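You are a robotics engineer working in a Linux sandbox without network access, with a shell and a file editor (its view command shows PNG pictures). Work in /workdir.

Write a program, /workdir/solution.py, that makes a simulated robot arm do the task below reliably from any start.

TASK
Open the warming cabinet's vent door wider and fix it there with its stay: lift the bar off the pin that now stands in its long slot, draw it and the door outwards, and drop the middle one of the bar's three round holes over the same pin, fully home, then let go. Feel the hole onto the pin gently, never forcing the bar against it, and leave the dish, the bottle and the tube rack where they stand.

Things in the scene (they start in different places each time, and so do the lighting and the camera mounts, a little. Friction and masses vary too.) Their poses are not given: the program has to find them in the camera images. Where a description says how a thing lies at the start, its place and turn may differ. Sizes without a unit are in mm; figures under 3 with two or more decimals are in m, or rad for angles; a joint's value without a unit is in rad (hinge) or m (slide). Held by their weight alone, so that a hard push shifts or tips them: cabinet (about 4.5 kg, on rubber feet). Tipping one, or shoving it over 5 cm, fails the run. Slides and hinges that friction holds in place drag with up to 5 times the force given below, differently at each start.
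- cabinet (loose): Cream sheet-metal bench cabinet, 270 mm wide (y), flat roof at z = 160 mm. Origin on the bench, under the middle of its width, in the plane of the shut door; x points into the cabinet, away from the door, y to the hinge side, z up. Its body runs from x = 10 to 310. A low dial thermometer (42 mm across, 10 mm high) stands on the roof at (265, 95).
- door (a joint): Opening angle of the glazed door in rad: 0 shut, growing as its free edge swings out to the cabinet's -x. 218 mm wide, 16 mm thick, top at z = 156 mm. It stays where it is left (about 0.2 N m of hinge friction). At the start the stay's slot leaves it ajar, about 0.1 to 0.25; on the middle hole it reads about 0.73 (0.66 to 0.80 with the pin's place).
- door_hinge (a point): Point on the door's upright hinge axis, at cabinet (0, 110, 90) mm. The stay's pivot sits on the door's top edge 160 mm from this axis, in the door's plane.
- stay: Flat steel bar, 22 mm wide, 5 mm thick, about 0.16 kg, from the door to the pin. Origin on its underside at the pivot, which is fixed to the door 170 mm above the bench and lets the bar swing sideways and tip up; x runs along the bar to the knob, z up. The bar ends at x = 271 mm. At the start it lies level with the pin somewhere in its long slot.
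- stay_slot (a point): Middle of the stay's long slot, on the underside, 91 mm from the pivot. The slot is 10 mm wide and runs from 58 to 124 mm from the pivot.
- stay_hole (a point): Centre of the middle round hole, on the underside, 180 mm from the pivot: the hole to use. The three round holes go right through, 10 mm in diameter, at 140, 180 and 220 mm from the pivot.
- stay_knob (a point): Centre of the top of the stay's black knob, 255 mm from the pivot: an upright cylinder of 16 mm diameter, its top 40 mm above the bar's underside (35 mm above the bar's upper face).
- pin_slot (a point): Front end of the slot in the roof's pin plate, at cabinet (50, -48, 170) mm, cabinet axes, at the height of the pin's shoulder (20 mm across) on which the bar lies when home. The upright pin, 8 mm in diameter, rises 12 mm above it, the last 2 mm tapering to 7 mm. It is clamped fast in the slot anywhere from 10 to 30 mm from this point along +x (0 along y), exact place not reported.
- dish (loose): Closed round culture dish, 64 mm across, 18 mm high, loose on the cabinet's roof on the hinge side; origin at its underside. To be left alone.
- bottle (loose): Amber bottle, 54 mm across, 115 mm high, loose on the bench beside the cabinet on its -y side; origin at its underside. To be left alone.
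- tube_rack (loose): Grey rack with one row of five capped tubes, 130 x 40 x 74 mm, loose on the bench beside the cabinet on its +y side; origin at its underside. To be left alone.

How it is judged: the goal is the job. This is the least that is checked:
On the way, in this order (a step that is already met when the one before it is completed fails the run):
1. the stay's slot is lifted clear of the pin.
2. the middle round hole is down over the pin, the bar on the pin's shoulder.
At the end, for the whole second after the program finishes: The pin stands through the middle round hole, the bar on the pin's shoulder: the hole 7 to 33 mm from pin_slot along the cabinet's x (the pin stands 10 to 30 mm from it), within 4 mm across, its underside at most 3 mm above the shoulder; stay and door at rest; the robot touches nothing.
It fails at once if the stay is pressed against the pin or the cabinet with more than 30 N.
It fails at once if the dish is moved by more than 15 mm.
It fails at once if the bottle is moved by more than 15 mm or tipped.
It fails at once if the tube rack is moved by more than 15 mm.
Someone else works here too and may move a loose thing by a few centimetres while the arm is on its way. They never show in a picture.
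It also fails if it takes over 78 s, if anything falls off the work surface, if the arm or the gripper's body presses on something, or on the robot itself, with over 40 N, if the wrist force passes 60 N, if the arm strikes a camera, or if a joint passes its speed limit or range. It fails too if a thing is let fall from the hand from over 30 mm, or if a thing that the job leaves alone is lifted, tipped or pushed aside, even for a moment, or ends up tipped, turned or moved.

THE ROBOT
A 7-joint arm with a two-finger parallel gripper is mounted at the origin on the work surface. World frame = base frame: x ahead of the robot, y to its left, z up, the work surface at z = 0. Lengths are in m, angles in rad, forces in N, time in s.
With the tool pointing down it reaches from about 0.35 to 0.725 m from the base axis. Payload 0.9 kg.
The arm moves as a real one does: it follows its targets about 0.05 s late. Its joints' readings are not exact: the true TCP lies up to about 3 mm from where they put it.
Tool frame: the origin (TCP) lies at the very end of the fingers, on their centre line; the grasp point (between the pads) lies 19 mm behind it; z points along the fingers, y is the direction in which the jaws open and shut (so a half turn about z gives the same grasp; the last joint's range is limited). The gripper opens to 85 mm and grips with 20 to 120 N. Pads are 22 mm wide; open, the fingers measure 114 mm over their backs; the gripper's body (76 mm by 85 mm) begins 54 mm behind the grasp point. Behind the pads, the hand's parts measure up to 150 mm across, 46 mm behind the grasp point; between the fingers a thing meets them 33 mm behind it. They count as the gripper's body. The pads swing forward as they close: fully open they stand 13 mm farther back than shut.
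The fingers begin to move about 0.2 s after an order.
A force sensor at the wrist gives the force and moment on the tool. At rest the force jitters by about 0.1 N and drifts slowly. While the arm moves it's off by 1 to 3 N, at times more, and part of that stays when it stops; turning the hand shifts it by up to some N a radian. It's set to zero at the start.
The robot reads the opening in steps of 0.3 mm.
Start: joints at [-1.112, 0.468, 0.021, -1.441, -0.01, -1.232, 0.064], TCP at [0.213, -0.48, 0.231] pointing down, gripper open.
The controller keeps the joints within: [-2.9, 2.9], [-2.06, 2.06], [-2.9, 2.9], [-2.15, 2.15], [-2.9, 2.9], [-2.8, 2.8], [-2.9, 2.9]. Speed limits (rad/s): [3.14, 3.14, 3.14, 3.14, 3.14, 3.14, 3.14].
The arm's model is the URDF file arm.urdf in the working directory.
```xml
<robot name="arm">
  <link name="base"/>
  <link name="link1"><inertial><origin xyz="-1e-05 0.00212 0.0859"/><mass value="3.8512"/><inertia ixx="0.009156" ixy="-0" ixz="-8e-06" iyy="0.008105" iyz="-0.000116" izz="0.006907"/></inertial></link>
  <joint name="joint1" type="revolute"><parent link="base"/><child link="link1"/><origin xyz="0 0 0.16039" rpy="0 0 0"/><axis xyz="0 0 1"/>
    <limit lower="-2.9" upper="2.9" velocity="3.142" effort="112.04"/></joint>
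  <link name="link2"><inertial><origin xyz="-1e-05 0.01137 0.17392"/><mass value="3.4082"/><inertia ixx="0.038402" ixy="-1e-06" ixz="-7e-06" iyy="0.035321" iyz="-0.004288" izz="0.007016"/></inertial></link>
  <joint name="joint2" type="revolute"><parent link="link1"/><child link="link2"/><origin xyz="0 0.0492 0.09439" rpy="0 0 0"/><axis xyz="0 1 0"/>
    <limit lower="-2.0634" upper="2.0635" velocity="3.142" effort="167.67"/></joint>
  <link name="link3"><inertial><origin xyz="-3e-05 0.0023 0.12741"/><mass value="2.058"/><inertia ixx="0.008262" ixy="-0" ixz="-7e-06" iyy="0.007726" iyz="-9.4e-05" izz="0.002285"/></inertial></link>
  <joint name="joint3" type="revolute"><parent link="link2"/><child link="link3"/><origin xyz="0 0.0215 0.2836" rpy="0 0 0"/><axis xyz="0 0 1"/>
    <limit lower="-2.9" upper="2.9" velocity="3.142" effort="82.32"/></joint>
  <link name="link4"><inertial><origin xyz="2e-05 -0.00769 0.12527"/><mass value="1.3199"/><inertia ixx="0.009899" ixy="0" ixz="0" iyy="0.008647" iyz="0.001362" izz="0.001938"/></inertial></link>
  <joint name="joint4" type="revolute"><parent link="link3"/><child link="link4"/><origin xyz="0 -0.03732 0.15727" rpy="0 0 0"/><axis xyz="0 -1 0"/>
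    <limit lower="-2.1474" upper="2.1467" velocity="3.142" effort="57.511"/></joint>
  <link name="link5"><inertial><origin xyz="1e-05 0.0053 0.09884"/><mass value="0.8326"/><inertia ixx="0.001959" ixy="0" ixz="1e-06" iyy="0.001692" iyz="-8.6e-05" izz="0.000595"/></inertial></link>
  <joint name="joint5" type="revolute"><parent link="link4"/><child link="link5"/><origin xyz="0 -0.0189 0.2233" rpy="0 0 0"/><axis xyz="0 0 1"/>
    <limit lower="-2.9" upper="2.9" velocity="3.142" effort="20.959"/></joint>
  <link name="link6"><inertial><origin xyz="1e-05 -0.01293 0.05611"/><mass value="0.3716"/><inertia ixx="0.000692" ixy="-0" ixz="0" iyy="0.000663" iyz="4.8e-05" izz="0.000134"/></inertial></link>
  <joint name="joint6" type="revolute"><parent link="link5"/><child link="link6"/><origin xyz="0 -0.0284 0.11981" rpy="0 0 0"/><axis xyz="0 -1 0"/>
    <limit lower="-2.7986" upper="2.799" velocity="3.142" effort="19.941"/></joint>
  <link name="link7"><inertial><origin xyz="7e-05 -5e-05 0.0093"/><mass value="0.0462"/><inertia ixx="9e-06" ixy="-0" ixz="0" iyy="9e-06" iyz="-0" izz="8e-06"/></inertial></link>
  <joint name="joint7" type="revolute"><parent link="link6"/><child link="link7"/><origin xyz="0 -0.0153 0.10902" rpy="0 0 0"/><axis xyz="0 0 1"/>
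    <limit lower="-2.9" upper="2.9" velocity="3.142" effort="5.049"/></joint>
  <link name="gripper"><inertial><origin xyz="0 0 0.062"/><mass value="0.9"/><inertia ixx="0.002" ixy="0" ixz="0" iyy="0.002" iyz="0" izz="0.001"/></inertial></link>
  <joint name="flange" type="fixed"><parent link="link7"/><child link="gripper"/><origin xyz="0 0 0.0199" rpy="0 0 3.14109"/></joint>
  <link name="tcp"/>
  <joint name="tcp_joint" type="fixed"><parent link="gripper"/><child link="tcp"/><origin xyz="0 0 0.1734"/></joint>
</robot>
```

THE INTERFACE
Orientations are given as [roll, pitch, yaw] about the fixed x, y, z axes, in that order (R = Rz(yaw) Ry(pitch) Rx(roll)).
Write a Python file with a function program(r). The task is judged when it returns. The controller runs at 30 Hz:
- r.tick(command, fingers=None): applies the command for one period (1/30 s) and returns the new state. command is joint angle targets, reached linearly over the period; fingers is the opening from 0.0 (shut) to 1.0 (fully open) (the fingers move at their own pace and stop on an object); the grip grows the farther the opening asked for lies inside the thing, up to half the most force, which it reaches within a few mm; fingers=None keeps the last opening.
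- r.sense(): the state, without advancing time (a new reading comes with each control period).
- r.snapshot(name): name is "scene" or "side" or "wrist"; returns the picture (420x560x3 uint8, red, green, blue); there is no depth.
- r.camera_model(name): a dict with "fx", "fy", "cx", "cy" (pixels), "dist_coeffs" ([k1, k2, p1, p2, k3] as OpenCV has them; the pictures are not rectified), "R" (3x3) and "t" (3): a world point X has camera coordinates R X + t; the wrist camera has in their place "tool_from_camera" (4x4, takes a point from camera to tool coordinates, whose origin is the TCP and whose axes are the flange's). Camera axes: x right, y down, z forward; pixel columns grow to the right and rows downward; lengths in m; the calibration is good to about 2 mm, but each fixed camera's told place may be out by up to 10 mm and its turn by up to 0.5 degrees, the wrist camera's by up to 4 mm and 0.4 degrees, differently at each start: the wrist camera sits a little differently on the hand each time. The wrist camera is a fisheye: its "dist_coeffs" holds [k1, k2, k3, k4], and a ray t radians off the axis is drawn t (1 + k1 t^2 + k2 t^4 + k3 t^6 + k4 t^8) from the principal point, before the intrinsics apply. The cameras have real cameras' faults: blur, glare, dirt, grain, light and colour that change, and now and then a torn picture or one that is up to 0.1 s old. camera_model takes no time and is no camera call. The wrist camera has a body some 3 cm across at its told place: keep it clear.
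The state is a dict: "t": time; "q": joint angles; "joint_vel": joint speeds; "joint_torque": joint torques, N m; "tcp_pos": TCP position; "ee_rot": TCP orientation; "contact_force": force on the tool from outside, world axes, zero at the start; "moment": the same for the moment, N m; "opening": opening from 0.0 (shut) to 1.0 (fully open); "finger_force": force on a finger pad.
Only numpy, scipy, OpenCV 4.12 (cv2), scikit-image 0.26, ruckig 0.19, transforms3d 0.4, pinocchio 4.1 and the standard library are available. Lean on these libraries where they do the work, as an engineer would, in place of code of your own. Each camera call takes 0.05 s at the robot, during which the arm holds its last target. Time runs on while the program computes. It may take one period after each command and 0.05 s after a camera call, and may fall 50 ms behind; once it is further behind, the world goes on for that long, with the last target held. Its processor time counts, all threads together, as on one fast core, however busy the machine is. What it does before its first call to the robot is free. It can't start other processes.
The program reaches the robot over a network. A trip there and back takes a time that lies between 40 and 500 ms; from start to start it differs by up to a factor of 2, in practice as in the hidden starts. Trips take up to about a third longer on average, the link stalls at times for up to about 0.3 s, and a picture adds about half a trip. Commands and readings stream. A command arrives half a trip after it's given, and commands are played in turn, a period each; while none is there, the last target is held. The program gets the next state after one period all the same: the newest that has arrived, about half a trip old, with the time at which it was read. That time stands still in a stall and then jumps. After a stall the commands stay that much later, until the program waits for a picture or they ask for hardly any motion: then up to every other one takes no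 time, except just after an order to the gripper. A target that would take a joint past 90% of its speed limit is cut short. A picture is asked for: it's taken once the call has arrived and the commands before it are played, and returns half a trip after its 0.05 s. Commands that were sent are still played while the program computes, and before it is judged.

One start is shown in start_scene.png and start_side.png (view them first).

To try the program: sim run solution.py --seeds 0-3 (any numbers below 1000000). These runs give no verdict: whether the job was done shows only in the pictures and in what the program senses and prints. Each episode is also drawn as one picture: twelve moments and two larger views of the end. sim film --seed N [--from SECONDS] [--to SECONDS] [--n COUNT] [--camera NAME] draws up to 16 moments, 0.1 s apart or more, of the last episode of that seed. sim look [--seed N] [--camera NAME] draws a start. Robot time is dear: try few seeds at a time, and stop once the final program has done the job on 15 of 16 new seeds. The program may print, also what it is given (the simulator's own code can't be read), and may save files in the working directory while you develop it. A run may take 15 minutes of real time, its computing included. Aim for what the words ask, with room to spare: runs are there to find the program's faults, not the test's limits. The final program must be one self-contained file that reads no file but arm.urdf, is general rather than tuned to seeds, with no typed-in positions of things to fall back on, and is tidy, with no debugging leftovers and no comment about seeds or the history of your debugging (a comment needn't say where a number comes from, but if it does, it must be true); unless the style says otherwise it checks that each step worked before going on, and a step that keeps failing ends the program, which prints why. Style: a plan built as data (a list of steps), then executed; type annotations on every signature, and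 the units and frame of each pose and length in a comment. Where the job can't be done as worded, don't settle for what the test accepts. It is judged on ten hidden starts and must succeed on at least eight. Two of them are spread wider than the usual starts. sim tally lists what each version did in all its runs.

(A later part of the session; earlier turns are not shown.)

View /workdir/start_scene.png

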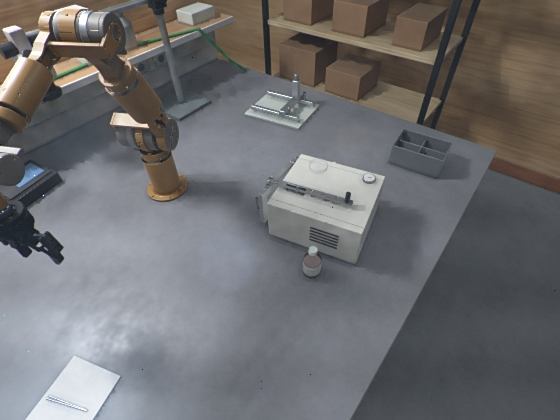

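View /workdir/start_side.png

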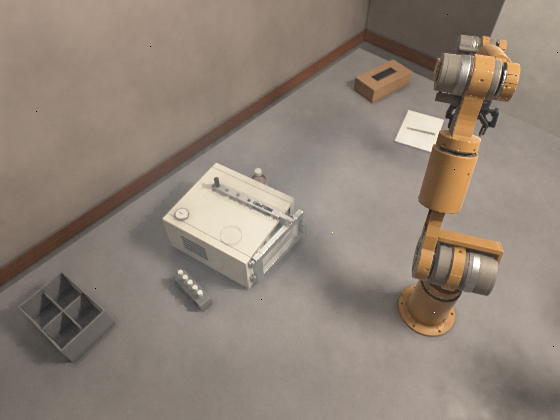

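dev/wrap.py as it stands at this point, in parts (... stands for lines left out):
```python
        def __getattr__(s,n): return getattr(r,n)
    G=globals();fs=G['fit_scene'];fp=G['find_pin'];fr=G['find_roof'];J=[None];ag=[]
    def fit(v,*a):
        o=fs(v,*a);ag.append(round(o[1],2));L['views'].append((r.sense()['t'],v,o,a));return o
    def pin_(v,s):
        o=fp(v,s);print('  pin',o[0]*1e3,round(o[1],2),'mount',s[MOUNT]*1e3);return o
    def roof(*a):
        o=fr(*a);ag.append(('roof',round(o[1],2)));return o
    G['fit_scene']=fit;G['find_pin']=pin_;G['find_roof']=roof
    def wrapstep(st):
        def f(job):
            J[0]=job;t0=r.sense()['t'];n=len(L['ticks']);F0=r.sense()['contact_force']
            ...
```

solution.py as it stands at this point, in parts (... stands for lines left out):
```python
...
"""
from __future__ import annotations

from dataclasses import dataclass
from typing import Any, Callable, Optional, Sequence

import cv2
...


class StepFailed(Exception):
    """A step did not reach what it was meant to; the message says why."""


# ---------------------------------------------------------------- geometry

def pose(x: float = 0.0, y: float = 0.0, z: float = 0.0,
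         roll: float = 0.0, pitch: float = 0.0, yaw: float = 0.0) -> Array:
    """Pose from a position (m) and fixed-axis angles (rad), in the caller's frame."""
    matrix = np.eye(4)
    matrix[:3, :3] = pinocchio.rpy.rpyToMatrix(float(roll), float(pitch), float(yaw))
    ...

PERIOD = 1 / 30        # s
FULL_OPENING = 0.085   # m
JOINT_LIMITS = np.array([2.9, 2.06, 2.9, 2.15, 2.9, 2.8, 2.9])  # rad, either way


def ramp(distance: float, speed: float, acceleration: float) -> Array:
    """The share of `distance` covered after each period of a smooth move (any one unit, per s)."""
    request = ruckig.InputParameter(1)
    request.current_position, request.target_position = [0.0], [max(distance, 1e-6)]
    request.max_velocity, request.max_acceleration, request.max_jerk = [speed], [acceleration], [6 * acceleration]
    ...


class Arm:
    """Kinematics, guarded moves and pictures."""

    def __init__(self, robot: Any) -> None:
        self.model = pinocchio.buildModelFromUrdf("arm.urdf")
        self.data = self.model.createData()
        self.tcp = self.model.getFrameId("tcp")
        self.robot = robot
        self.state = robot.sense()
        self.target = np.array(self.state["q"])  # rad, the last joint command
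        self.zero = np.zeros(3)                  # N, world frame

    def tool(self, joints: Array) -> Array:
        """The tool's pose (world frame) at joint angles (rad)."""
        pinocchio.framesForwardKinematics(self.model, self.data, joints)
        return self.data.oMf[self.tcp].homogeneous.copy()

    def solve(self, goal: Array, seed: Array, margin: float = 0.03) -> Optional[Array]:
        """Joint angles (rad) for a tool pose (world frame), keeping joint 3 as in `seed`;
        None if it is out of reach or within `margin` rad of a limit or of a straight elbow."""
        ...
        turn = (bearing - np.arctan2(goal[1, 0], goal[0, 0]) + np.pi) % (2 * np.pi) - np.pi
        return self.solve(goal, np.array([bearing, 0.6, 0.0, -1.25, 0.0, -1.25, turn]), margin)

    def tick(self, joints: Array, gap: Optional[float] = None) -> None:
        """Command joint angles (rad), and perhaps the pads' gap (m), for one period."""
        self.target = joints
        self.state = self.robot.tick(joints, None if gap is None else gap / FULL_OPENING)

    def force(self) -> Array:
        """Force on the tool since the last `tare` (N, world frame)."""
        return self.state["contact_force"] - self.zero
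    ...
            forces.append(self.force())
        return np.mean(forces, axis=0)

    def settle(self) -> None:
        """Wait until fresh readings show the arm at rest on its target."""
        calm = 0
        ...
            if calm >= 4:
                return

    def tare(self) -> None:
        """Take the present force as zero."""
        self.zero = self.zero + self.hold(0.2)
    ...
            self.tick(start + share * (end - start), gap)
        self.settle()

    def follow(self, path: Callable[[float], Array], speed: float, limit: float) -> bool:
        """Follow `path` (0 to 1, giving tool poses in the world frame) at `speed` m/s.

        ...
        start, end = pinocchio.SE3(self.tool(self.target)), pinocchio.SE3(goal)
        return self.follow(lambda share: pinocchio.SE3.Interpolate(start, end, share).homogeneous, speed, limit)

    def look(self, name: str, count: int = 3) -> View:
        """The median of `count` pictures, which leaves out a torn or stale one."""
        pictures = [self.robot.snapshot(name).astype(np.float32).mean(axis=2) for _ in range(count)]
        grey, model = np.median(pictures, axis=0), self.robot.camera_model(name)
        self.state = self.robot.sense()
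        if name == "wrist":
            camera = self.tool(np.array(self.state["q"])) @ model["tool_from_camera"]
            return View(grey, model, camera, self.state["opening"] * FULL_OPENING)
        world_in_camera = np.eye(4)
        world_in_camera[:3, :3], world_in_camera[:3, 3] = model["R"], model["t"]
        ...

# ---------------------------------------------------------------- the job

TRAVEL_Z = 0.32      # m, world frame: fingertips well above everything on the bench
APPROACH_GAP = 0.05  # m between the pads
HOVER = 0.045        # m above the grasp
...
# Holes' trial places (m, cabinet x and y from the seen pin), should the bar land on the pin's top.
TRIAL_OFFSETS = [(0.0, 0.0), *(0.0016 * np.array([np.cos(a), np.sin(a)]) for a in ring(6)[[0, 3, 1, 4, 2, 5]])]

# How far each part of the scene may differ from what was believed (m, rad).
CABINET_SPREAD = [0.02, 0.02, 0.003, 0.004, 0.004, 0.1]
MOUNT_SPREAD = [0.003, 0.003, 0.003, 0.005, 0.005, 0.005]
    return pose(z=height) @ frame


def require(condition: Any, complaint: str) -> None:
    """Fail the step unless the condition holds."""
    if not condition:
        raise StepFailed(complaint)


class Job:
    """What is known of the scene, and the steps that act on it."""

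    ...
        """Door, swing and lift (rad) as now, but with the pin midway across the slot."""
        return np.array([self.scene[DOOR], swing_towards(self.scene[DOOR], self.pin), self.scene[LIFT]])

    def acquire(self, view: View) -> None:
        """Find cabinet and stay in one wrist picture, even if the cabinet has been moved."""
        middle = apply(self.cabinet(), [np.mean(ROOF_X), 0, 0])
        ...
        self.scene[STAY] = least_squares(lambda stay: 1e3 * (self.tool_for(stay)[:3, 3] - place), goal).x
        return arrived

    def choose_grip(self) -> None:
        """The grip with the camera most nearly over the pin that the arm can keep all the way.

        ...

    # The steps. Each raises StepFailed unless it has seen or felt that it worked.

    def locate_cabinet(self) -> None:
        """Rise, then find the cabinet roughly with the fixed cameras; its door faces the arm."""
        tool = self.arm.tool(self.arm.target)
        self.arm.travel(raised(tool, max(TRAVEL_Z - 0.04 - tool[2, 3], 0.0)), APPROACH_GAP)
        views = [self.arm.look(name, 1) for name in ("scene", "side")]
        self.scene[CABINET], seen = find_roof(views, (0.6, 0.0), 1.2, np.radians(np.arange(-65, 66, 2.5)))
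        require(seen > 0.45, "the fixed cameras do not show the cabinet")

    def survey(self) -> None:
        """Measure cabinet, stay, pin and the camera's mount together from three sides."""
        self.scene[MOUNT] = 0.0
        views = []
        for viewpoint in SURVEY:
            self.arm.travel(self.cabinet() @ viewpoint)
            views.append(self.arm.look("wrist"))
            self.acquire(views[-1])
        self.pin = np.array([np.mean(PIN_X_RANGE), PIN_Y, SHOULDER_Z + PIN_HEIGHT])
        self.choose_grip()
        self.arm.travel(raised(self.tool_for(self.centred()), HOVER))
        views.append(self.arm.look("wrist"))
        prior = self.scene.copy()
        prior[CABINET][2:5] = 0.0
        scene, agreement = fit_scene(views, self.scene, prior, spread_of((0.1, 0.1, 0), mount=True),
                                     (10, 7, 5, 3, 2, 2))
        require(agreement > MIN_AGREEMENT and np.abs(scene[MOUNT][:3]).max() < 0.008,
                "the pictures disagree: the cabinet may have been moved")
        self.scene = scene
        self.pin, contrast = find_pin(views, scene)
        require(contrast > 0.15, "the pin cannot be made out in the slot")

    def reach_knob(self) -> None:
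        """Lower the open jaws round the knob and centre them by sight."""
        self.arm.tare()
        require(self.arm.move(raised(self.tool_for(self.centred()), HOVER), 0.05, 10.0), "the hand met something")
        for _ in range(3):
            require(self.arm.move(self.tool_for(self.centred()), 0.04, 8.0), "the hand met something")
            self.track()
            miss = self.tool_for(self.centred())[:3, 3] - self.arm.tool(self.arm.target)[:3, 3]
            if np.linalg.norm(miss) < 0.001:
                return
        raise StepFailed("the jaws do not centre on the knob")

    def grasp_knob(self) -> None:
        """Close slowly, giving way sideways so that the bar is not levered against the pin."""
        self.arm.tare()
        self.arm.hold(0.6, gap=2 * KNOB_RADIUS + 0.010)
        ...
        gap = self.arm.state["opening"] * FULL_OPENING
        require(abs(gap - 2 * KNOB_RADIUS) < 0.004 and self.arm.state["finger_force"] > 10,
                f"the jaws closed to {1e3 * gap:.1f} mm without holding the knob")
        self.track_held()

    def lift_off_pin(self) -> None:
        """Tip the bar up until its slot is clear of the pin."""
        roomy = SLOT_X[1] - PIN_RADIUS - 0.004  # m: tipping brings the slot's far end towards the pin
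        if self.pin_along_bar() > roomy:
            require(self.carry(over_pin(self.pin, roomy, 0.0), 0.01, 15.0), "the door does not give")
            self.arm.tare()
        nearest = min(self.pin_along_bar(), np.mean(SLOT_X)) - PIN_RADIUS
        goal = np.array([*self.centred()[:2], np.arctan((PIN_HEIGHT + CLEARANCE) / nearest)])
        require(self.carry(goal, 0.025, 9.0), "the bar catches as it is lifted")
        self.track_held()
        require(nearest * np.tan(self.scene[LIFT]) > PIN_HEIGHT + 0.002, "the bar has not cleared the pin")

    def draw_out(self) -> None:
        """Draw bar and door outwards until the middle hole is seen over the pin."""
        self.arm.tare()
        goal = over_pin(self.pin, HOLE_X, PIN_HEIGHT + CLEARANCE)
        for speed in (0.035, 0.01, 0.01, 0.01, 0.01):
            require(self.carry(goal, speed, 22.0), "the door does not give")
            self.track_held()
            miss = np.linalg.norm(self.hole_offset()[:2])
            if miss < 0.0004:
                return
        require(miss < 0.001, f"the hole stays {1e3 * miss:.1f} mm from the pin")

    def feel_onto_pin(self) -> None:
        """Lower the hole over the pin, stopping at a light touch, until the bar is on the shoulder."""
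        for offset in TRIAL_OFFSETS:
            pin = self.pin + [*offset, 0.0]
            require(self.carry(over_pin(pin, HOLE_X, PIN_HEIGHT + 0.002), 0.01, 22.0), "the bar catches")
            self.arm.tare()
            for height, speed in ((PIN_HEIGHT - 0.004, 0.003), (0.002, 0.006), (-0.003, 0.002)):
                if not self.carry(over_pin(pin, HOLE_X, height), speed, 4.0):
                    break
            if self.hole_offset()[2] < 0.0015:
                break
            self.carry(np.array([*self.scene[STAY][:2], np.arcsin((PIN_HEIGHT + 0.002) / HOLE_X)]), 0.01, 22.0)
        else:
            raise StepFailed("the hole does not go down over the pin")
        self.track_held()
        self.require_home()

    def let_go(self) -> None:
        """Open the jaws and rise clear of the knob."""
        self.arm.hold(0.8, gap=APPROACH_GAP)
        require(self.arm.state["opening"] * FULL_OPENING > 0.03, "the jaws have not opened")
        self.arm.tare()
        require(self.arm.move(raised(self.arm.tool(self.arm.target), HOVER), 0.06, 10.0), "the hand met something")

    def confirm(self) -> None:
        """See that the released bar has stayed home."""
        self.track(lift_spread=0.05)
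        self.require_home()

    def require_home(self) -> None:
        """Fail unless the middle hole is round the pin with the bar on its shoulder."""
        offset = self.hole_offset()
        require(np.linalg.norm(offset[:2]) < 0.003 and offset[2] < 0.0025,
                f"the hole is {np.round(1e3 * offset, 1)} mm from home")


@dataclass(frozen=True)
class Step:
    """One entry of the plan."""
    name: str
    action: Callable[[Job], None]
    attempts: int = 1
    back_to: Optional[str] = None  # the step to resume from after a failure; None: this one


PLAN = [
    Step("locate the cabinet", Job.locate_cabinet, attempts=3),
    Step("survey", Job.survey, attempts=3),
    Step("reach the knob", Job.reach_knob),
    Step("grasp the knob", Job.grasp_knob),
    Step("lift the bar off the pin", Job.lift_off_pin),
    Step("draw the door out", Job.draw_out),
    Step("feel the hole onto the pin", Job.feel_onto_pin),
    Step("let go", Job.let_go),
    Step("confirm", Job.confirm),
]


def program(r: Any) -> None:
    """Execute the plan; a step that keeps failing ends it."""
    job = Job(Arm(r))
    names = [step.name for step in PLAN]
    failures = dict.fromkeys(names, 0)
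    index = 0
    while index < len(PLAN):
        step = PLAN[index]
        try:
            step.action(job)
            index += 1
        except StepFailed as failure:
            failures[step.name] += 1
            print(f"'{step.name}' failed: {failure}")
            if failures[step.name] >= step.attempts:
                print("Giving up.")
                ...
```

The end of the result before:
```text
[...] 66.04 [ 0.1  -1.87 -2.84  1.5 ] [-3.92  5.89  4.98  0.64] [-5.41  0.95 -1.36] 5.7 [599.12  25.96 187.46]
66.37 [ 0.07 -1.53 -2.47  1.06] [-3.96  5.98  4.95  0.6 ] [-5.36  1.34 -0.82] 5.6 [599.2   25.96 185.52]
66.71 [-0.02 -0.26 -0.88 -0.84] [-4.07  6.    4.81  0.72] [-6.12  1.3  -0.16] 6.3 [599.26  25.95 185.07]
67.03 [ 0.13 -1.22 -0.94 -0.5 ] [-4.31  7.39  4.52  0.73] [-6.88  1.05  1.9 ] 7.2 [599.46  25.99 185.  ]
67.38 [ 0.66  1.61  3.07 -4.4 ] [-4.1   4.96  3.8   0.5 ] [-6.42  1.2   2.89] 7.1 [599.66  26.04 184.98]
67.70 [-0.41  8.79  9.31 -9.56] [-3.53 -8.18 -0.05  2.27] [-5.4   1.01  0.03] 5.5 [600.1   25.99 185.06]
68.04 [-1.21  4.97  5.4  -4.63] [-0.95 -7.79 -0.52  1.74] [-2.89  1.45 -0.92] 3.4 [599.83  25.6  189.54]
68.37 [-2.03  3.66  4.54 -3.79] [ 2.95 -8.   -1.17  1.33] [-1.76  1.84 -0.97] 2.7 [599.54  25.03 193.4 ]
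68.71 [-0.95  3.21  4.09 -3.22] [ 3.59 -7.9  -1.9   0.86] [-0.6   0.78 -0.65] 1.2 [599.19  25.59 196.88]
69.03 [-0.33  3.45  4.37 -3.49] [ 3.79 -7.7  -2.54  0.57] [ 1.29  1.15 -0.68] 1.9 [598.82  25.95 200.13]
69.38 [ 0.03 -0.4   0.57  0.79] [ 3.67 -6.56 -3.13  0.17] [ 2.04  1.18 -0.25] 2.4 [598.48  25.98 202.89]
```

```bash
cd /workdir; python3 - <<'E'
s=open('solution.py').read()
def rep(a,b):
    global s
    assert s.count(a)==1,a
    s=s.replace(a,b)
def between(a,b,new):
    global s
    i=s.index(a);j=s.index(b,i) if b else len(s)
    s=s[:i]+new+s[j:]
rep("from dataclasses import dataclass\n","from collections import deque\nfrom dataclasses import dataclass\n")
rep("# rad, either way\n","""# rad, either way
LAG_PERIODS = 3        # periods from a command to the reading that shows it
TRIM_GAIN = 2.5        # 1/s
TRIM_LIMIT = 0.012     # rad
TRIM_SPEED = 0.016     # m/s; in faster moves lag would pass for error
""")
rep('''    """Kinematics, guarded moves and pictures."""
''','''    """Kinematics, guarded moves and pictures.

    Under an outside load, joint friction leaves the arm some millimetres off its target.
    While `trimming` is set, the joints' errors are therefore integrated into the commands.
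    """
''')
rep('''        self.target = np.array(self.state["q"])  # rad, the last joint command
        self.zero = np.zeros(3)                  # N, world frame
''','''        self.target = np.array(self.state["q"])  # rad, where the joints should be
        self.recent = deque([self.target], maxlen=LAG_PERIODS + 1)
        self.trimming = False
        self.trim = np.zeros(7)  # rad, added to the target
        self.zero = np.zeros(3)  # N, world frame
''')
rep('''    def solve(self''','''    def here(self) -> Array:
        """The tool's pose (world frame) by the newest joint readings."""
        return self.tool(np.array(self.state["q"]))

    def solve(self''')
between("    def tick(self","    def force(self",'''    def tick(self, joints: Array, gap: Optional[float] = None, slow: bool = True) -> bool:
        """Command joint angles (rad), and perhaps the pads' gap (m), for one period.

        Returns whether a fresh reading came.
        """
        self.target, before = joints, self.state["t"]
        self.recent.append(joints)
        self.state = self.robot.tick(joints + self.trim, None if gap is None else gap / FULL_OPENING)
        fresh = self.state["t"] > before
        if self.trimming and slow and fresh:
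            error = self.recent[0] - self.state["q"]
            self.trim = np.clip(self.trim + TRIM_GAIN * PERIOD * error, -TRIM_LIMIT, TRIM_LIMIT)
        return fresh

    def relax(self) -> None:
        """Stay where the arm is and fade the trim out."""
        self.trimming, self.target = False, np.array(self.state["q"])
        for share in np.linspace(1.0, 0.0, 8)[1:, None] * self.trim:
            self.trim = share
            self.tick(self.target)

''')
between("    def settle(self","    def tare(self",'''    def settle(self, tolerance: float = 0.0008, patience: float = 2.0) -> None:
        """Wait up to `patience` s for the arm to rest within `tolerance` rad of its target."""
        calm = 0
        for _ in range(round(patience / PERIOD)):
            if self.tick(self.target):
                still = np.abs(self.state["joint_vel"]).max() < 0.01
                near = np.abs(self.state["q"] - self.target)[:4].max() < tolerance  # the wrist matters less
                calm = calm + 1 if still and near else 0
            if calm >= 4:
                return

''')
between("    def follow(self","    def look(self",'''    def follow(self, path: Callable[[float], Array], speed: float, blocked: Callable[[], bool]) -> bool:
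        """Follow `path` (0 to 1, giving tool poses in the world frame) at `speed` m/s.

        If `blocked` says so on the way, goes back to where that was felt and returns False.
        """
        length = np.linalg.norm(path(1.0)[:3, 3] - path(0.0)[:3, 3])
        course = [self.target]
        for share in ramp(length, speed, 0.15):
            course.append(self.solve(path(share), course[-1]))
            if course[-1] is None:
                raise StepFailed("the path leaves the arm's reach")
        for joints in course[1:] + course[-1:] * LAG_PERIODS:
            self.tick(joints, slow=speed < TRIM_SPEED)
            if blocked():
                self.recent.clear()
                self.tick(np.array(self.state["q"]))
                self.settle(patience=0.5)
                return False
        return True

    def move(self, goal: Array, speed: float) -> None:
        """Move the empty hand straight to a tool pose (world frame) at `speed` m/s."""
        start, end = pinocchio.SE3(self.tool(self.target)), pinocchio.SE3(goal)
        self.tare()
        require(self.follow(lambda share: pinocchio.SE3.Interpolate(start, end, share).homogeneous, speed,
                            lambda: np.linalg.norm(self.force()) > 8.0), "the hand met something")
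        self.settle()

''')
rep('camera = self.tool(np.array(self.state["q"])) @ model["tool_from_camera"]\n            return View(grey, model, camera, self','return View(grey, model, self.here() @ model["tool_from_camera"], self')
rep('''def require(condition: Any, complaint: str) -> None:
    """Fail the step unless the condition holds."""
    if not condition:
        raise StepFailed(complaint)


''','')
rep('''the message says why."""
''','''the message says why."""


def require(condition: Any, complaint: str) -> None:
    """Fail the step unless the condition holds."""
    if not condition:
        raise StepFailed(complaint)
''')
between("TRAVEL_Z = ","# How far each part",'''TRAVEL_Z = 0.28       # m, world frame: fingertips well above everything on the bench
APPROACH_GAP = 0.05   # m between the pads
HOVER = 0.045         # m above the grasp
GRIP_Z = 0.027        # m, stay frame: middle of the stretch of knob that the pads hold
GRIP_DEPTH = 0.013    # m, tool frame: how far the fingertips reach past that point
MIN_AGREEMENT = 0.45  # share of the model's edges that a picture must confirm
TOUCH = 3.0           # N across the bar that count as touching pin or shoulder
CATCH = 6.0           # N across the bar that stop a faster move
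DOOR_FORCE = 22.0     # N: most that the force along the bar may change in a move
LAST_TRIAL = 64.0     # s: a later try at the pin would not end in time

# Tool poses (cabinet frame) for the survey; the differing turns reveal how the camera is mounted.
SURVEY = [pose(0.08, PIN_Y, 0.25, roll=np.pi), pose(0.09, -0.12, 0.245, roll=np.pi, yaw=1.35)]
# Heights of the hole (m above the shoulder): while drawing, and at each look on the way down.
DRAW_HEIGHT = PIN_HEIGHT + 0.008
AIM_HEIGHTS = [PIN_HEIGHT + above for above in (0.005, 0.003, 0.002, 0.002)]
# The way down, as height (m above the shoulder) and speed (m/s): slow at the pin's top and at the shoulder.
DESCENT = [(PIN_HEIGHT - 0.004, 0.003), (0.003, 0.005), (-0.004, 0.0025)]
# Where to aim (m, cabinet x and y from the seen pin), in turn, should the bar land on the pin's top.
TRIAL_OFFSETS = [(0.0, 0.0), (0.0, 0.0), (0.0015, 0.0), (-0.0015, 0.0), (0.0, 0.0015), (0.0, -0.0015)]

''')
between("    def acquire(self","    def choose_grip",'''    def acquire(self, view: View) -> Array:
        """The scene with cabinet and level stay found anew in a wrist picture, even if they were moved."""
        middle = apply(self.cabinet(), [np.mean(ROOF_X), 0, 0])
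        guess = self.scene.copy()
        rough, _ = find_roof([view], middle, 0.56, self.scene[CABINET][5] + np.arange(-0.3, 0.31, 0.025))
        guess[CABINET][[0, 1, 5]] = rough[[0, 1, 5]]
        scene, _ = fit_scene([view], guess, guess, spread_of(), (6, 3))
        scene = find_stay(view, scene)
        guess[STAY] = scene[STAY]
        scene, agreement = fit_scene([view], scene, guess, spread_of((0.1, 0.1, 0)), (3, 2))
        require(agreement > MIN_AGREEMENT, "the wrist camera does not show the cabinet and its stay")
        return scene

    def track(self, lift_spread: float) -> None:
        """Correct the scene from a new wrist picture; the bar's tilt only within `lift_spread` rad."""
        for reaches in ((3, 2, 2), (6, 4, 3, 2)):
            scene, agreement = fit_scene([self.arm.look("wrist")], self.scene, self.scene,
                                         spread_of((0.03, 0.03, lift_spread)), reaches)
            if agreement > MIN_AGREEMENT:
                self.scene = scene
                return
        raise StepFailed("the cabinet or its stay is not where it should be")

    def reckon(self) -> None:
        """Work out the held stay's angles from where the hand is."""
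        place = self.arm.here()[:3, 3]
        self.scene[STAY] = least_squares(lambda stay: 1e3 * (self.tool_for(stay)[:3, 3] - place),
                                         self.scene[STAY]).x

    def track_held(self) -> None:
        """Come to rest, look at the held stay and take any slip into the grip."""
        self.arm.settle()
        self.reckon()
        self.track(lift_spread=0.003)
        self.grip = np.linalg.inv(self.cabinet() @ stay_pose(*self.scene[STAY])) @ self.arm.here()

    def carry(self, goal: Array, speed: float, limit: float) -> bool:
        """Take the held stay to door, swing and lift (rad) at `speed` m/s, the hand turning with it.

        The door's friction acts along the line from the pivot to the grip, so force across that
        line is contact: beyond `limit` N the move stops and False is returned.
        """
        def blocked() -> bool:
            axis = (self.cabinet() @ stay_pose(*self.scene[STAY]))[:3, :3] @ [KNOB_X, 0, GRIP_Z]
            axis /= np.linalg.norm(axis)
            force = self.arm.force()
            return bool(np.linalg.norm(np.cross(force, axis)) > limit or abs(force @ axis) > DOOR_FORCE)

        def path(share: float) -> Array:
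            return self.tool_for(start + share * (goal - start))

        start = self.scene[STAY].copy()
        arrived = self.arm.follow(path, speed, blocked)
        if arrived:
            self.scene[STAY] = goal
        else:
            self.reckon()
        return arrived

    def rise_to(self, height: float) -> None:
        """Move the empty hand straight up to `height` m (world frame) if it is lower."""
        tool = self.arm.tool(self.arm.target)
        if tool[2, 3] < height - 0.005:
            self.arm.move(raised(tool, height - tool[2, 3]), 0.08)

''')
rep("            axis = (self.cabinet() @ stay_pose(*self.scene[STAY]))[:3, :3] @ [KNOB_X, 0, GRIP_Z]\n","            axis = self.arm.here()[:3, :3] @ self.grip[:3, :3].T @ [KNOB_X, 0, GRIP_Z]\n")
between("    def locate_cabinet","    def grasp_knob",'''    def locate_cabinet(self) -> None:
        """Find the cabinet roughly with the fixed cameras; its door faces the arm's side of the bench."""
        views = [self.arm.look(name, 1) for name in ("scene", "side")]
        self.scene[CABINET], seen = find_roof(views, (0.6, 0.0), 1.2, np.radians(np.arange(-65, 66, 2.5)))
        require(seen > 0.45, "the fixed cameras do not show the cabinet")
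        self.rise_to(TRAVEL_Z)

    def survey(self) -> None:
        """Measure cabinet, stay, pin and the camera's mount together from three sides."""
        self.scene[MOUNT] = 0.0
        self.pin = np.array([np.mean(PIN_X_RANGE), PIN_Y, SHOULDER_Z + PIN_HEIGHT])
        views = []
        for viewpoint in SURVEY:
            self.arm.travel(self.cabinet() @ viewpoint, APPROACH_GAP)
            views.append(self.arm.look("wrist"))
            self.scene = self.acquire(views[-1])
        self.choose_grip()
        self.arm.travel(raised(self.tool_for(self.centred()), HOVER))
        views.append(self.arm.look("wrist"))
        prior = self.scene.copy()
        prior[CABINET][2:5] = 0.0
        self.scene, agreement = fit_scene(views, self.scene, prior, spread_of((0.1, 0.1, 0), mount=True),
                                          (10, 7, 5, 3, 2, 2))
        shift = max(np.linalg.norm((self.acquire(view) - self.scene)[:2]) for view in views)
        require(agreement > MIN_AGREEMENT and shift < 0.0025, "the cabinet has moved between the pictures")
        self.pin, contrast = find_pin(views, self.scene)
        require(contrast > 0.15, "the pin cannot be made out in the slot")

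    def reach_knob(self) -> None:
        """Lower the open jaws round the knob and centre them by sight."""
        self.rise_to(self.tool_for(self.centred())[2, 3] + HOVER)
        self.scene = self.acquire(self.arm.look("wrist"))
        self.choose_grip()
        self.arm.travel(raised(self.tool_for(self.centred()), HOVER))
        for _ in range(3):
            self.arm.move(self.tool_for(self.centred()), 0.04)
            self.scene = self.acquire(self.arm.look("wrist"))
            miss = np.linalg.norm(self.tool_for(self.centred())[:3, 3] - self.arm.here()[:3, 3])
            if miss < 0.0012:
                return
            require(miss < 0.008, "the knob has moved")
        raise StepFailed("the jaws do not centre on the knob")

''')
between("        self.track_held()\n\n    def lift_off_pin","    def confirm",'''        self.track_held()

    def lift_off_pin(self) -> None:
        """Tip the bar up until its slot is clear of the pin."""
        arm = self.arm
        arm.trimming = True
        # Joint 2 has the most friction: unless it starts first, the hand dips and presses the bar down.
        for share in np.full(8, 1 / 8):
            arm.tick(arm.target - share * np.array([0, 0.004, 0, 0, 0, 0, 0]))
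        arm.settle()
        arm.tare()
        self.reckon()
        roomy = SLOT_X[1] - PIN_RADIUS - 0.004  # m: tipping brings the slot's far end towards the pin
        if self.pin_along_bar() > roomy:
            require(self.carry(over_pin(self.pin, roomy, 0.002), 0.008, CATCH), "the door does not give")
        nearest = min(self.pin_along_bar(), np.mean(SLOT_X)) - PIN_RADIUS
        goal = np.array([*self.centred()[:2], np.arctan((PIN_HEIGHT + 0.005) / nearest)])
        arrived = self.carry(goal, 0.015, CATCH)
        self.track_held()
        require(arrived, "the bar catches as it is lifted")
        require(nearest * np.tan(self.scene[LIFT]) > PIN_HEIGHT + 0.002, "the bar has not cleared the pin")

    def draw_out(self) -> None:
        """Draw bar and door outwards until the middle hole is above the pin."""
        self.arm.tare()
        arrived = self.carry(over_pin(self.pin, HOLE_X, DRAW_HEIGHT), 0.03, CATCH)
        self.track_held()
        require(arrived, "the door does not give")
        require(np.linalg.norm(self.hole_offset()[:2]) < 0.005, "the middle hole has not come to the pin")

    def aim(self, pin: Array) -> None:
        """Bring the hole just above the pin (m, cabinet frame), correcting by sight on the way down."""
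        for height in AIM_HEIGHTS:
            self.arm.tare()
            self.carry(over_pin(pin, HOLE_X, height), 0.006, CATCH)
            self.track_held()
            miss = np.linalg.norm((self.hole_offset() + self.pin - pin)[:2])
            if miss < 0.0006 and height < AIM_HEIGHTS[0]:
                return

    def feel_onto_pin(self) -> None:
        """Lower the hole over the pin, stopping at a light touch, until the bar is on the shoulder."""
        for offset in TRIAL_OFFSETS:
            pin = self.pin + [*offset, 0.0]
            self.aim(pin)
            self.arm.tare()
            touched = not all(self.carry(over_pin(pin, HOLE_X, height), speed, TOUCH) for height, speed in DESCENT)
            if self.hole_offset()[2] < 0.002:
                self.arm.relax()
                self.track(lift_spread=0.003)
                require(touched, "the bar has not met the pin's shoulder")
                return self.require_home()
            print(f"The bar touched {1e3 * self.hole_offset()[2]:.1f} mm above the shoulder.")
            self.carry(np.array([*self.scene[STAY][:2], np.arcsin(DRAW_HEIGHT / HOLE_X)]), 0.012, 2 * CATCH)
            if self.arm.state["t"] > LAST_TRIAL:
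                break
            self.track_held()
        raise StepFailed("the hole does not go down over the pin")

    def let_go(self) -> None:
        """Open the jaws and rise clear of the knob."""
        self.arm.hold(0.8, gap=APPROACH_GAP)
        require(self.arm.state["opening"] * FULL_OPENING > 0.03, "the jaws have not opened")
        self.rise_to(self.arm.here()[2, 3] + HOVER)

''')
between("    attempts: int = 1",None,'''    attempts: int


PLAN = [
    Step("locate the cabinet", Job.locate_cabinet, attempts=3),
    Step("survey the stay and the pin", Job.survey, attempts=3),
    Step("reach the knob", Job.reach_knob, attempts=3),
    Step("grasp the knob", Job.grasp_knob, attempts=1),
    Step("lift the bar off the pin", Job.lift_off_pin, attempts=3),
    Step("draw the door out", Job.draw_out, attempts=3),
    Step("feel the hole onto the pin", Job.feel_onto_pin, attempts=1),
    Step("let go", Job.let_go, attempts=2),
    Step("confirm", Job.confirm, attempts=2),
]


def program(r: Any) -> None:
    """Execute the plan; a step that keeps failing ends it."""
    job = Job(Arm(r))
    for step in PLAN:
        for _ in range(step.attempts):
            try:
                step.action(job)
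                break
            except StepFailed as failure:
                print(f"'{step.name}' failed: {failure}.")
        else:
            print("Giving up.")
            return
    print(f"Done: the door stands at {job.scene[DOOR]:.2f} rad on the middle hole.")
''')
open('solution.py','w').write(s)
w=open('dev/wrap.py').read()
w=w.replace("v,o,a));return o","v,(o[0].copy(),o[1]),a));return o")
w=w.replace("    def wrapstep","""    th=Job.track_held
    def th2(job):
        th(job);print(f"      {r.sense()['t']:.1f} hole",np.round(job.hole_offset()*1e3,2),'in hand',np.round(apply(np.linalg.inv(job.grip),[HOLE_X,0,0])*1e3,2),'trim',np.round(job.arm.trim*1e3,1),'err',np.round((job.arm.state['q']-job.arm.target)*1e3,1))
    Job.track_held=th2
    def wrapstep""")
open('dev/wrap.py','w').write(w)
E
cat solution.py dev/wrap.py > dev/logged.py; sim run dev/logged.py --seeds 0-3
```

```text
seed 0: ran (46.93 s, 1.1 s of it while the program computed)
  peaks (forces smoothed over 0.04 s; joint_speed as a share of its limit): {'wrist_N': 5.77, 'joint_speed': 0.42}
  printed:
      2.1 locate the dF  1.4 stay [0. 0. 0.] hole [180. -50.   0.] [('roof', 0.9)]
      pin [ 78.  -48.2 182. ] 0.57 mount [-1.6386 -3.4802  0.0513  1.0327  3.5087  3.1456]
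     10.0 survey the dF 15.8 stay [ 0.2101 -0.026   0.    ] hole [68.6 -3.   0. ] [('roof', 0.71), 0.31, 0.77, ('roof', 0.81), 0.74, 0.74, 0.76, ('roof', 0.72), 0.77, 0.8, ('roof', 0.81), 0.76, 0.74, ('roof', 0.81), 0.86, 0.86]
     13.6 reach the  dF  1.2 stay [ 0.207  -0.0249  0.    ] hole [69.1 -2.9  0. ] [('roof', 0.81), 0.88, 0.85, ('roof', 0.65), 0.89, 0.88]
          17.2 hole [69.01 -1.43 -0.24] in hand [ 72.19 -32.46  -3.57] trim [0. 0. 0. 0. 0. 0. 0.] err [-0.1  0.1  0.1 -0.1 -0.  -0.1  0. ]
     17.2 grasp the  dF  3.1 stay [ 0.2075 -0.017  -0.0013] hole [69.  -1.4 -0.2] [0.86]
          24.0 hole [67.07 -0.91 34.1 ] in hand [ 71.61 -32.35  -3.36] trim [ 0.   0.6  1.2 -1.   0.6 -2.  -0. ] err [-0.   0.1  1.2 -1.   0.  -1.  -0.1]
     24.0 lift the b dF  7.2 stay [ 0.1992 -0.0129  0.1906] hole [67.1 -0.9 34.1] [0.8]
          27.6 hole [-1.33  0.71 19.46] in hand [ 71.82 -32.14  -3.53] trim [ 0.   0.4  0.4 -0.3  0.4 -0.9 -0.1] err [ 0.1  0.3  0.7 -0.7  0.5 -1.4  0.3]
     27.6 draw the d dF  1.8 stay [ 0.6701 -0.1803  0.1083] hole [-1.3  0.7 19.5] [0.63]
          31.1 hole [-0.52  0.49 17.62] in hand [ 72.45 -32.37  -3.72] trim [ 0.2  2.   0.  -2.4  3.1 -4.4 -0.2] err [ 0.8 -1.3 -0.  -0.5 -1.7  0.4  0.4]
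          34.6 hole [-0.14  0.4  14.75] in hand [ 72.45 -32.34  -3.97] trim [-0.5  1.6  0.1 -3.   2.3 -2.8 -0.1] err [ 0.8  0.8 -0.  -0.1 -0.4  0.2  0.3]
     42.7 feel the h dF 10.6 stay [ 0.6707 -0.1824  0.0014] hole [-0.4  0.2  0.3] [0.61, 0.61, 0.71]
     45.2 let go     dF  7.1 stay [ 0.6707 -0.1824  0.0014] hole [-0.4  0.2  0.3] []
     45.5 confirm    dF  0.0 stay [ 0.6649 -0.1807 -0.0056] hole [ 0.3 -0.1 -1. ] [0.81]
    Done: the door stands at 0.66 rad on the middle hole.
    data/run_460_-68.pkl [ 0.4601 -0.0677  0.0005  0.0038 -0.0066 -0.2887]
seed 1: ran (56.98 s, 1.09 s of it while the program computed)
  peaks (forces smoothed over 0.04 s; joint_speed as a share of its limit): {'wrist_N': 6.89, 'joint_speed': 0.42}
  printed:
      2.2 locate the dF  1.5 stay [0. 0. 0.] hole [180. -50.   0.] [('roof', 0.91)]
      pin [ 67.8 -48.  182. ] 0.6 mount [ 3.1907 -2.7081  0.0113  2.3599 -1.014   2.5429]
     10.6 survey the dF 11.3 stay [0.1304 0.0196 0.    ] hole [91.4  2.9  0. ] [('roof', 0.83), 0.23, 0.84, ('roof', 0.9), 0.76, 0.77, 0.77, ('roof', 0.83), 0.82, 0.84, ('roof', 0.92), 0.76, 0.77, ('roof', 0.89), 0.86, 0.87]
     14.1 reach the  dF  1.2 stay [0.1259 0.0194 0.    ] hole [92.1  2.8  0. ] [('roof', 0.89), 0.88, 0.87, ('roof', 0.73), 0.85, 0.84]
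          17.8 hole [92.2   0.69 -0.27] in hand [ 72.31 -32.48  -3.75] trim [0. 0. 0. 0. 0. 0. 0.] err [0.3 0.1 0.2 0.  0.  0.3 0. ]
     17.8 grasp the  dF  1.5 stay [ 0.1253  0.008  -0.0015] hole [92.2  0.7 -0.3] [0.88]
          26.4 hole [89.27  0.58 36.54] in hand [ 71.97 -32.39  -3.63] trim [-2.8  4.5  1.   0.1  1.3 -4.9 -1.9] err [-0.  -0.8  0.  -0.6  0.1  0.5  0. ]
     26.4 lift the b dF  6.6 stay [0.1202 0.0081 0.2044] hole [89.3  0.6 36.5] [0.93]
          31.3 hole [-0.8   0.56 19.95] in hand [ 72.44 -32.58  -4.01] trim [ 1.9  0.9  1.  -2.9 -1.8 -6.9 -0.1] err [-0.3  0.3 -0.   0.2  0.3  0.2 -0.1]
     31.3 draw the d dF  2.0 stay [ 0.7375 -0.2198  0.1111] hole [-0.8  0.6 19.9] [0.74]
          35.0 hole [-0.35  0.37 16.94] in hand [ 72.6  -32.64  -4.19] trim [ 2.4 -2.8 -2.9  1.5 -4.2  4.7  1.2] err [-0.8  0.   0.7 -0.1  1.  -0.  -0. ]
          38.4 hole [ 0.79  0.58 15.47] in hand [ 72.38 -32.94  -4.05] trim [-1.1 -0.6 -0.4 -3.   0.7 -1.9  0.5] err [ 0.8 -1.   1.2  0.  -0.3  1.   0.2]
          41.7 hole [-0.61  1.06 14.19] in hand [ 72.52 -32.9   -4.21] trim [ 0.7  0.2  0.2  2.3 -1.9  3.2  0.5] err [ 0.7 -1.3  1.  -1.6  0.   0.1 -0.6]
          44.8 hole [ 0.33 -0.93 13.98] in hand [ 72.51 -32.8   -4.3 ] trim [-1.6  2.  -1.6  2.4  1.  -0.3  0.1] err [-1.   1.5 -1.2  1.9  0.6 -0.5  0.1]
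     52.6 feel the h dF 12.3 stay [ 0.7391 -0.2223  0.0033] hole [-0.   0.1  0.6] [0.7, 0.68, 0.62, 0.64, 0.75]
     55.1 let go     dF  5.5 stay [ 0.7391 -0.2223  0.0033] hole [-0.   0.1  0.6] []
     55.6 confirm    dF  0.0 stay [ 0.7338 -0.2199 -0.0013] hole [ 0.7 -0.1 -0.2] [0.87]
    Done: the door stands at 0.73 rad on the middle hole.
    data/run_444_53.pkl [ 0.4442  0.0532 -0.0002  0.0046 -0.0053  0.2692]
seed 2: ran (53.28 s, 1.07 s of it while the program computed)
  peaks (forces smoothed over 0.04 s; joint_speed as a share of its limit): {'wrist_N': 5.04, 'joint_speed': 0.4}
  printed:
      2.2 locate the dF  2.0 stay [0. 0. 0.] hole [180. -50.   0.] [('roof', 0.84)]
      pin [ 74.2 -48.4 182. ] 0.6 mount [-0.2415 -3.7909 -1.7653  0.5699 -3.9159  0.0076]
     10.2 survey the dF  5.4 stay [ 0.1762 -0.0182  0.    ] hole [77.7 -2.4  0. ] [('roof', 0.86), 0.35, 0.8, ('roof', 0.93), 0.81, 0.83, 0.8, ('roof', 0.88), 0.76, 0.78, ('roof', 0.93), 0.79, 0.83, ('roof', 0.88), 0.8, 0.8]
     14.3 reach the  dF  1.2 stay [ 0.1704 -0.0169  0.    ] hole [78.6 -2.3  0. ] [('roof', 0.89), 0.81, 0.8, ('roof', 0.75), 0.76, 0.77]
          18.0 hole [78.61 -0.99 -0.25] in hand [ 72.12 -32.55  -3.73] trim [0. 0. 0. 0. 0. 0. 0.] err [-0.1  0.1  0.2 -0.  -0.  -0.1  0. ]
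     18.0 grasp the  dF  2.9 stay [ 0.1707 -0.0095 -0.0014] hole [78.6 -1.  -0.2] [0.81]
          26.5 hole [76.42 -0.7  35.1 ] in hand [ 71.79 -32.71  -3.07] trim [ 1.5 -1.8  0.5 -1.7  0.6  1.1 -0.3] err [ 1.4 -1.9 -1.  -1.2  0.5  1.7 -0.5]
     26.5 lift the b dF  4.8 stay [ 0.1627 -0.0069  0.1963] hole [76.4 -0.7 35.1] [0.77]
          32.3 hole [ 0.47  0.2  20.  ] in hand [ 71.66 -32.69  -3.54] trim [ 0.8 -1.1  1.3 -0.5  0.2  1.  -0.2] err [-0.  -0.5  0.9  1.1 -0.1  1.1 -0. ]
     32.3 draw the d dF  2.5 stay [ 0.6827 -0.1916  0.1113] hole [ 0.5  0.2 20. ] [0.66]
          36.0 hole [-0.73  1.48 16.07] in hand [ 71.56 -32.97  -3.36] trim [-1.3  1.3 -0.4  1.1  1.1 -0.4  0.3] err [-0.9  1.5  0.9 -0.1  1.7 -1.6  0.2]
          39.4 hole [ 0.19 -0.37 15.32] in hand [ 71.5  -33.29  -2.64] trim [ 0.3  0.5 -1.3  1.8 -0.   0.7 -0.1] err [ 0.8 -1.1 -1.   1.2  0.5 -0.5  0.3]
     48.9 feel the h dF  6.1 stay [ 0.6908 -0.1989 -0.0046] hole [ 0.3 -0.5 -0.8] [0.71, 0.67, 0.71]
     51.4 let go     dF  6.0 stay [ 0.6908 -0.1989 -0.0046] hole [ 0.3 -0.5 -0.8] []
     51.9 confirm    dF  0.0 stay [ 0.6907 -0.1963 -0.0039] hole [ 0.4 -0.  -0.7] [0.78]
    Done: the door stands at 0.69 rad on the middle hole.
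    data/run_449_-127.pkl [ 0.4495 -0.1273  0.0001  0.0044 -0.007  -0.2471]
seed 3: ran (51.45 s, 1.07 s of it while the program computed)
  peaks (forces smoothed over 0.04 s; joint_speed as a share of its limit): {'wrist_N': 5.78, 'joint_speed': 0.42}
  printed:
      2.1 locate the dF  1.5 stay [0. 0. 0.] hole [180. -50.   0.] [('roof', 0.95)]
      pin [ 68.  -48.6 182. ] 0.74 mount [ 0.2708 -0.8481  1.5805  3.3864  0.1441  2.8772]
      9.9 survey the dF  5.7 stay [0.0967 0.0266 0.    ] hole [96.5  4.1  0. ] [('roof', 0.86), 0.3, 0.78, ('roof', 0.96), 0.73, 0.75, 0.72, ('roof', 0.87), 0.8, 0.78, ('roof', 0.95), 0.73, 0.74, ('roof', 0.85), 0.86, 0.85]
     13.7 reach the  dF  0.9 stay [0.0921 0.0298 0.    ] hole [97.2  4.6  0. ] [('roof', 0.85), 0.85, 0.85, ('roof', 0.7), 0.76, 0.78]
          17.3 hole [97.39  1.14 -0.38] in hand [ 72.38 -32.35  -3.65] trim [0. 0. 0. 0. 0. 0. 0.] err [0.  0.1 0.2 0.  0.  0.2 0. ]
     17.3 grasp the  dF  1.5 stay [ 0.0914  0.0104 -0.0021] hole [97.4  1.1 -0.4] [0.84]
          24.4 hole [93.64  0.31 38.42] in hand [ 72.19 -32.23  -3.69] trim [-0.1  0.6  0.9 -1.   0.3 -2.1 -0. ] err [-0.2  0.1  0.5 -1.   0.  -1.1 -0. ]
     24.4 lift the b dF  6.4 stay [0.0889 0.0061 0.2151] hole [93.6  0.3 38.4] [0.8]
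          29.5 hole [-0.77  1.29 19.8 ] in hand [ 71.91 -32.03  -3.96] trim [ 4.2  0.1 -0.6  0.6  0.5 -3.7 -0.8] err [-0.4  0.2  0.6 -0.6 -0.2  0.2  0.4]
     29.5 draw the d dF  2.1 stay [ 0.7361 -0.2183  0.1102] hole [-0.8  1.3 19.8] [0.66]
          33.1 hole [ 1.28 -0.65 18.65] in hand [ 71.86 -32.08  -3.9 ] trim [ 0.6  0.4  0.2 -0.9  0.5 -0.8  0.1] err [-0.4 -1.4  1.5  1.2 -1.3  2.3  0.6]
          36.8 hole [ 0.1   1.05 14.8 ] in hand [ 71.75 -32.21  -4.36] trim [ 0.3 -0.9 -1.4 -0.3 -0.8  0.   0.2] err [ 1.  -0.6 -1.1 -0.6 -0.3  0.8  0.4]
          39.9 hole [ 0.11 -0.03 14.04] in hand [ 71.73 -32.42  -4.14] trim [ 3.2 -4.4 -2.4 -0.4 -3.   3.1 -0.2] err [-0.6  0.1  0.9  0.6  1.1 -0.  -0. ]
     47.2 feel the h dF 11.2 stay [ 0.7366 -0.2216  0.0042] hole [0.1 0.5 0.7] [0.62, 0.62, 0.61, 0.61]
     49.7 let go     dF  3.7 stay [ 0.7366 -0.2216  0.0042] hole [0.1 0.5 0.7] []
     50.1 confirm    dF  0.0 stay [ 0.738  -0.2243 -0.0032] hole [-0.2  0.2 -0.6] [0.81]
    Done: the door stands at 0.74 rad on the middle hole.
    data/run_483_-25.pkl [ 0.4827 -0.0253 -0.      0.0078 -0.004   0.0469]
seed 0 drawn, picture: /workdir/pics/film_16_0.png
seed 1 drawn, picture: /workdir/pics/film_16_1.png
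seed 2 drawn, picture: /workdir/pics/film_16_2.png
seed 3 drawn, picture: /workdir/pics/film_16_3.png
4 run
```

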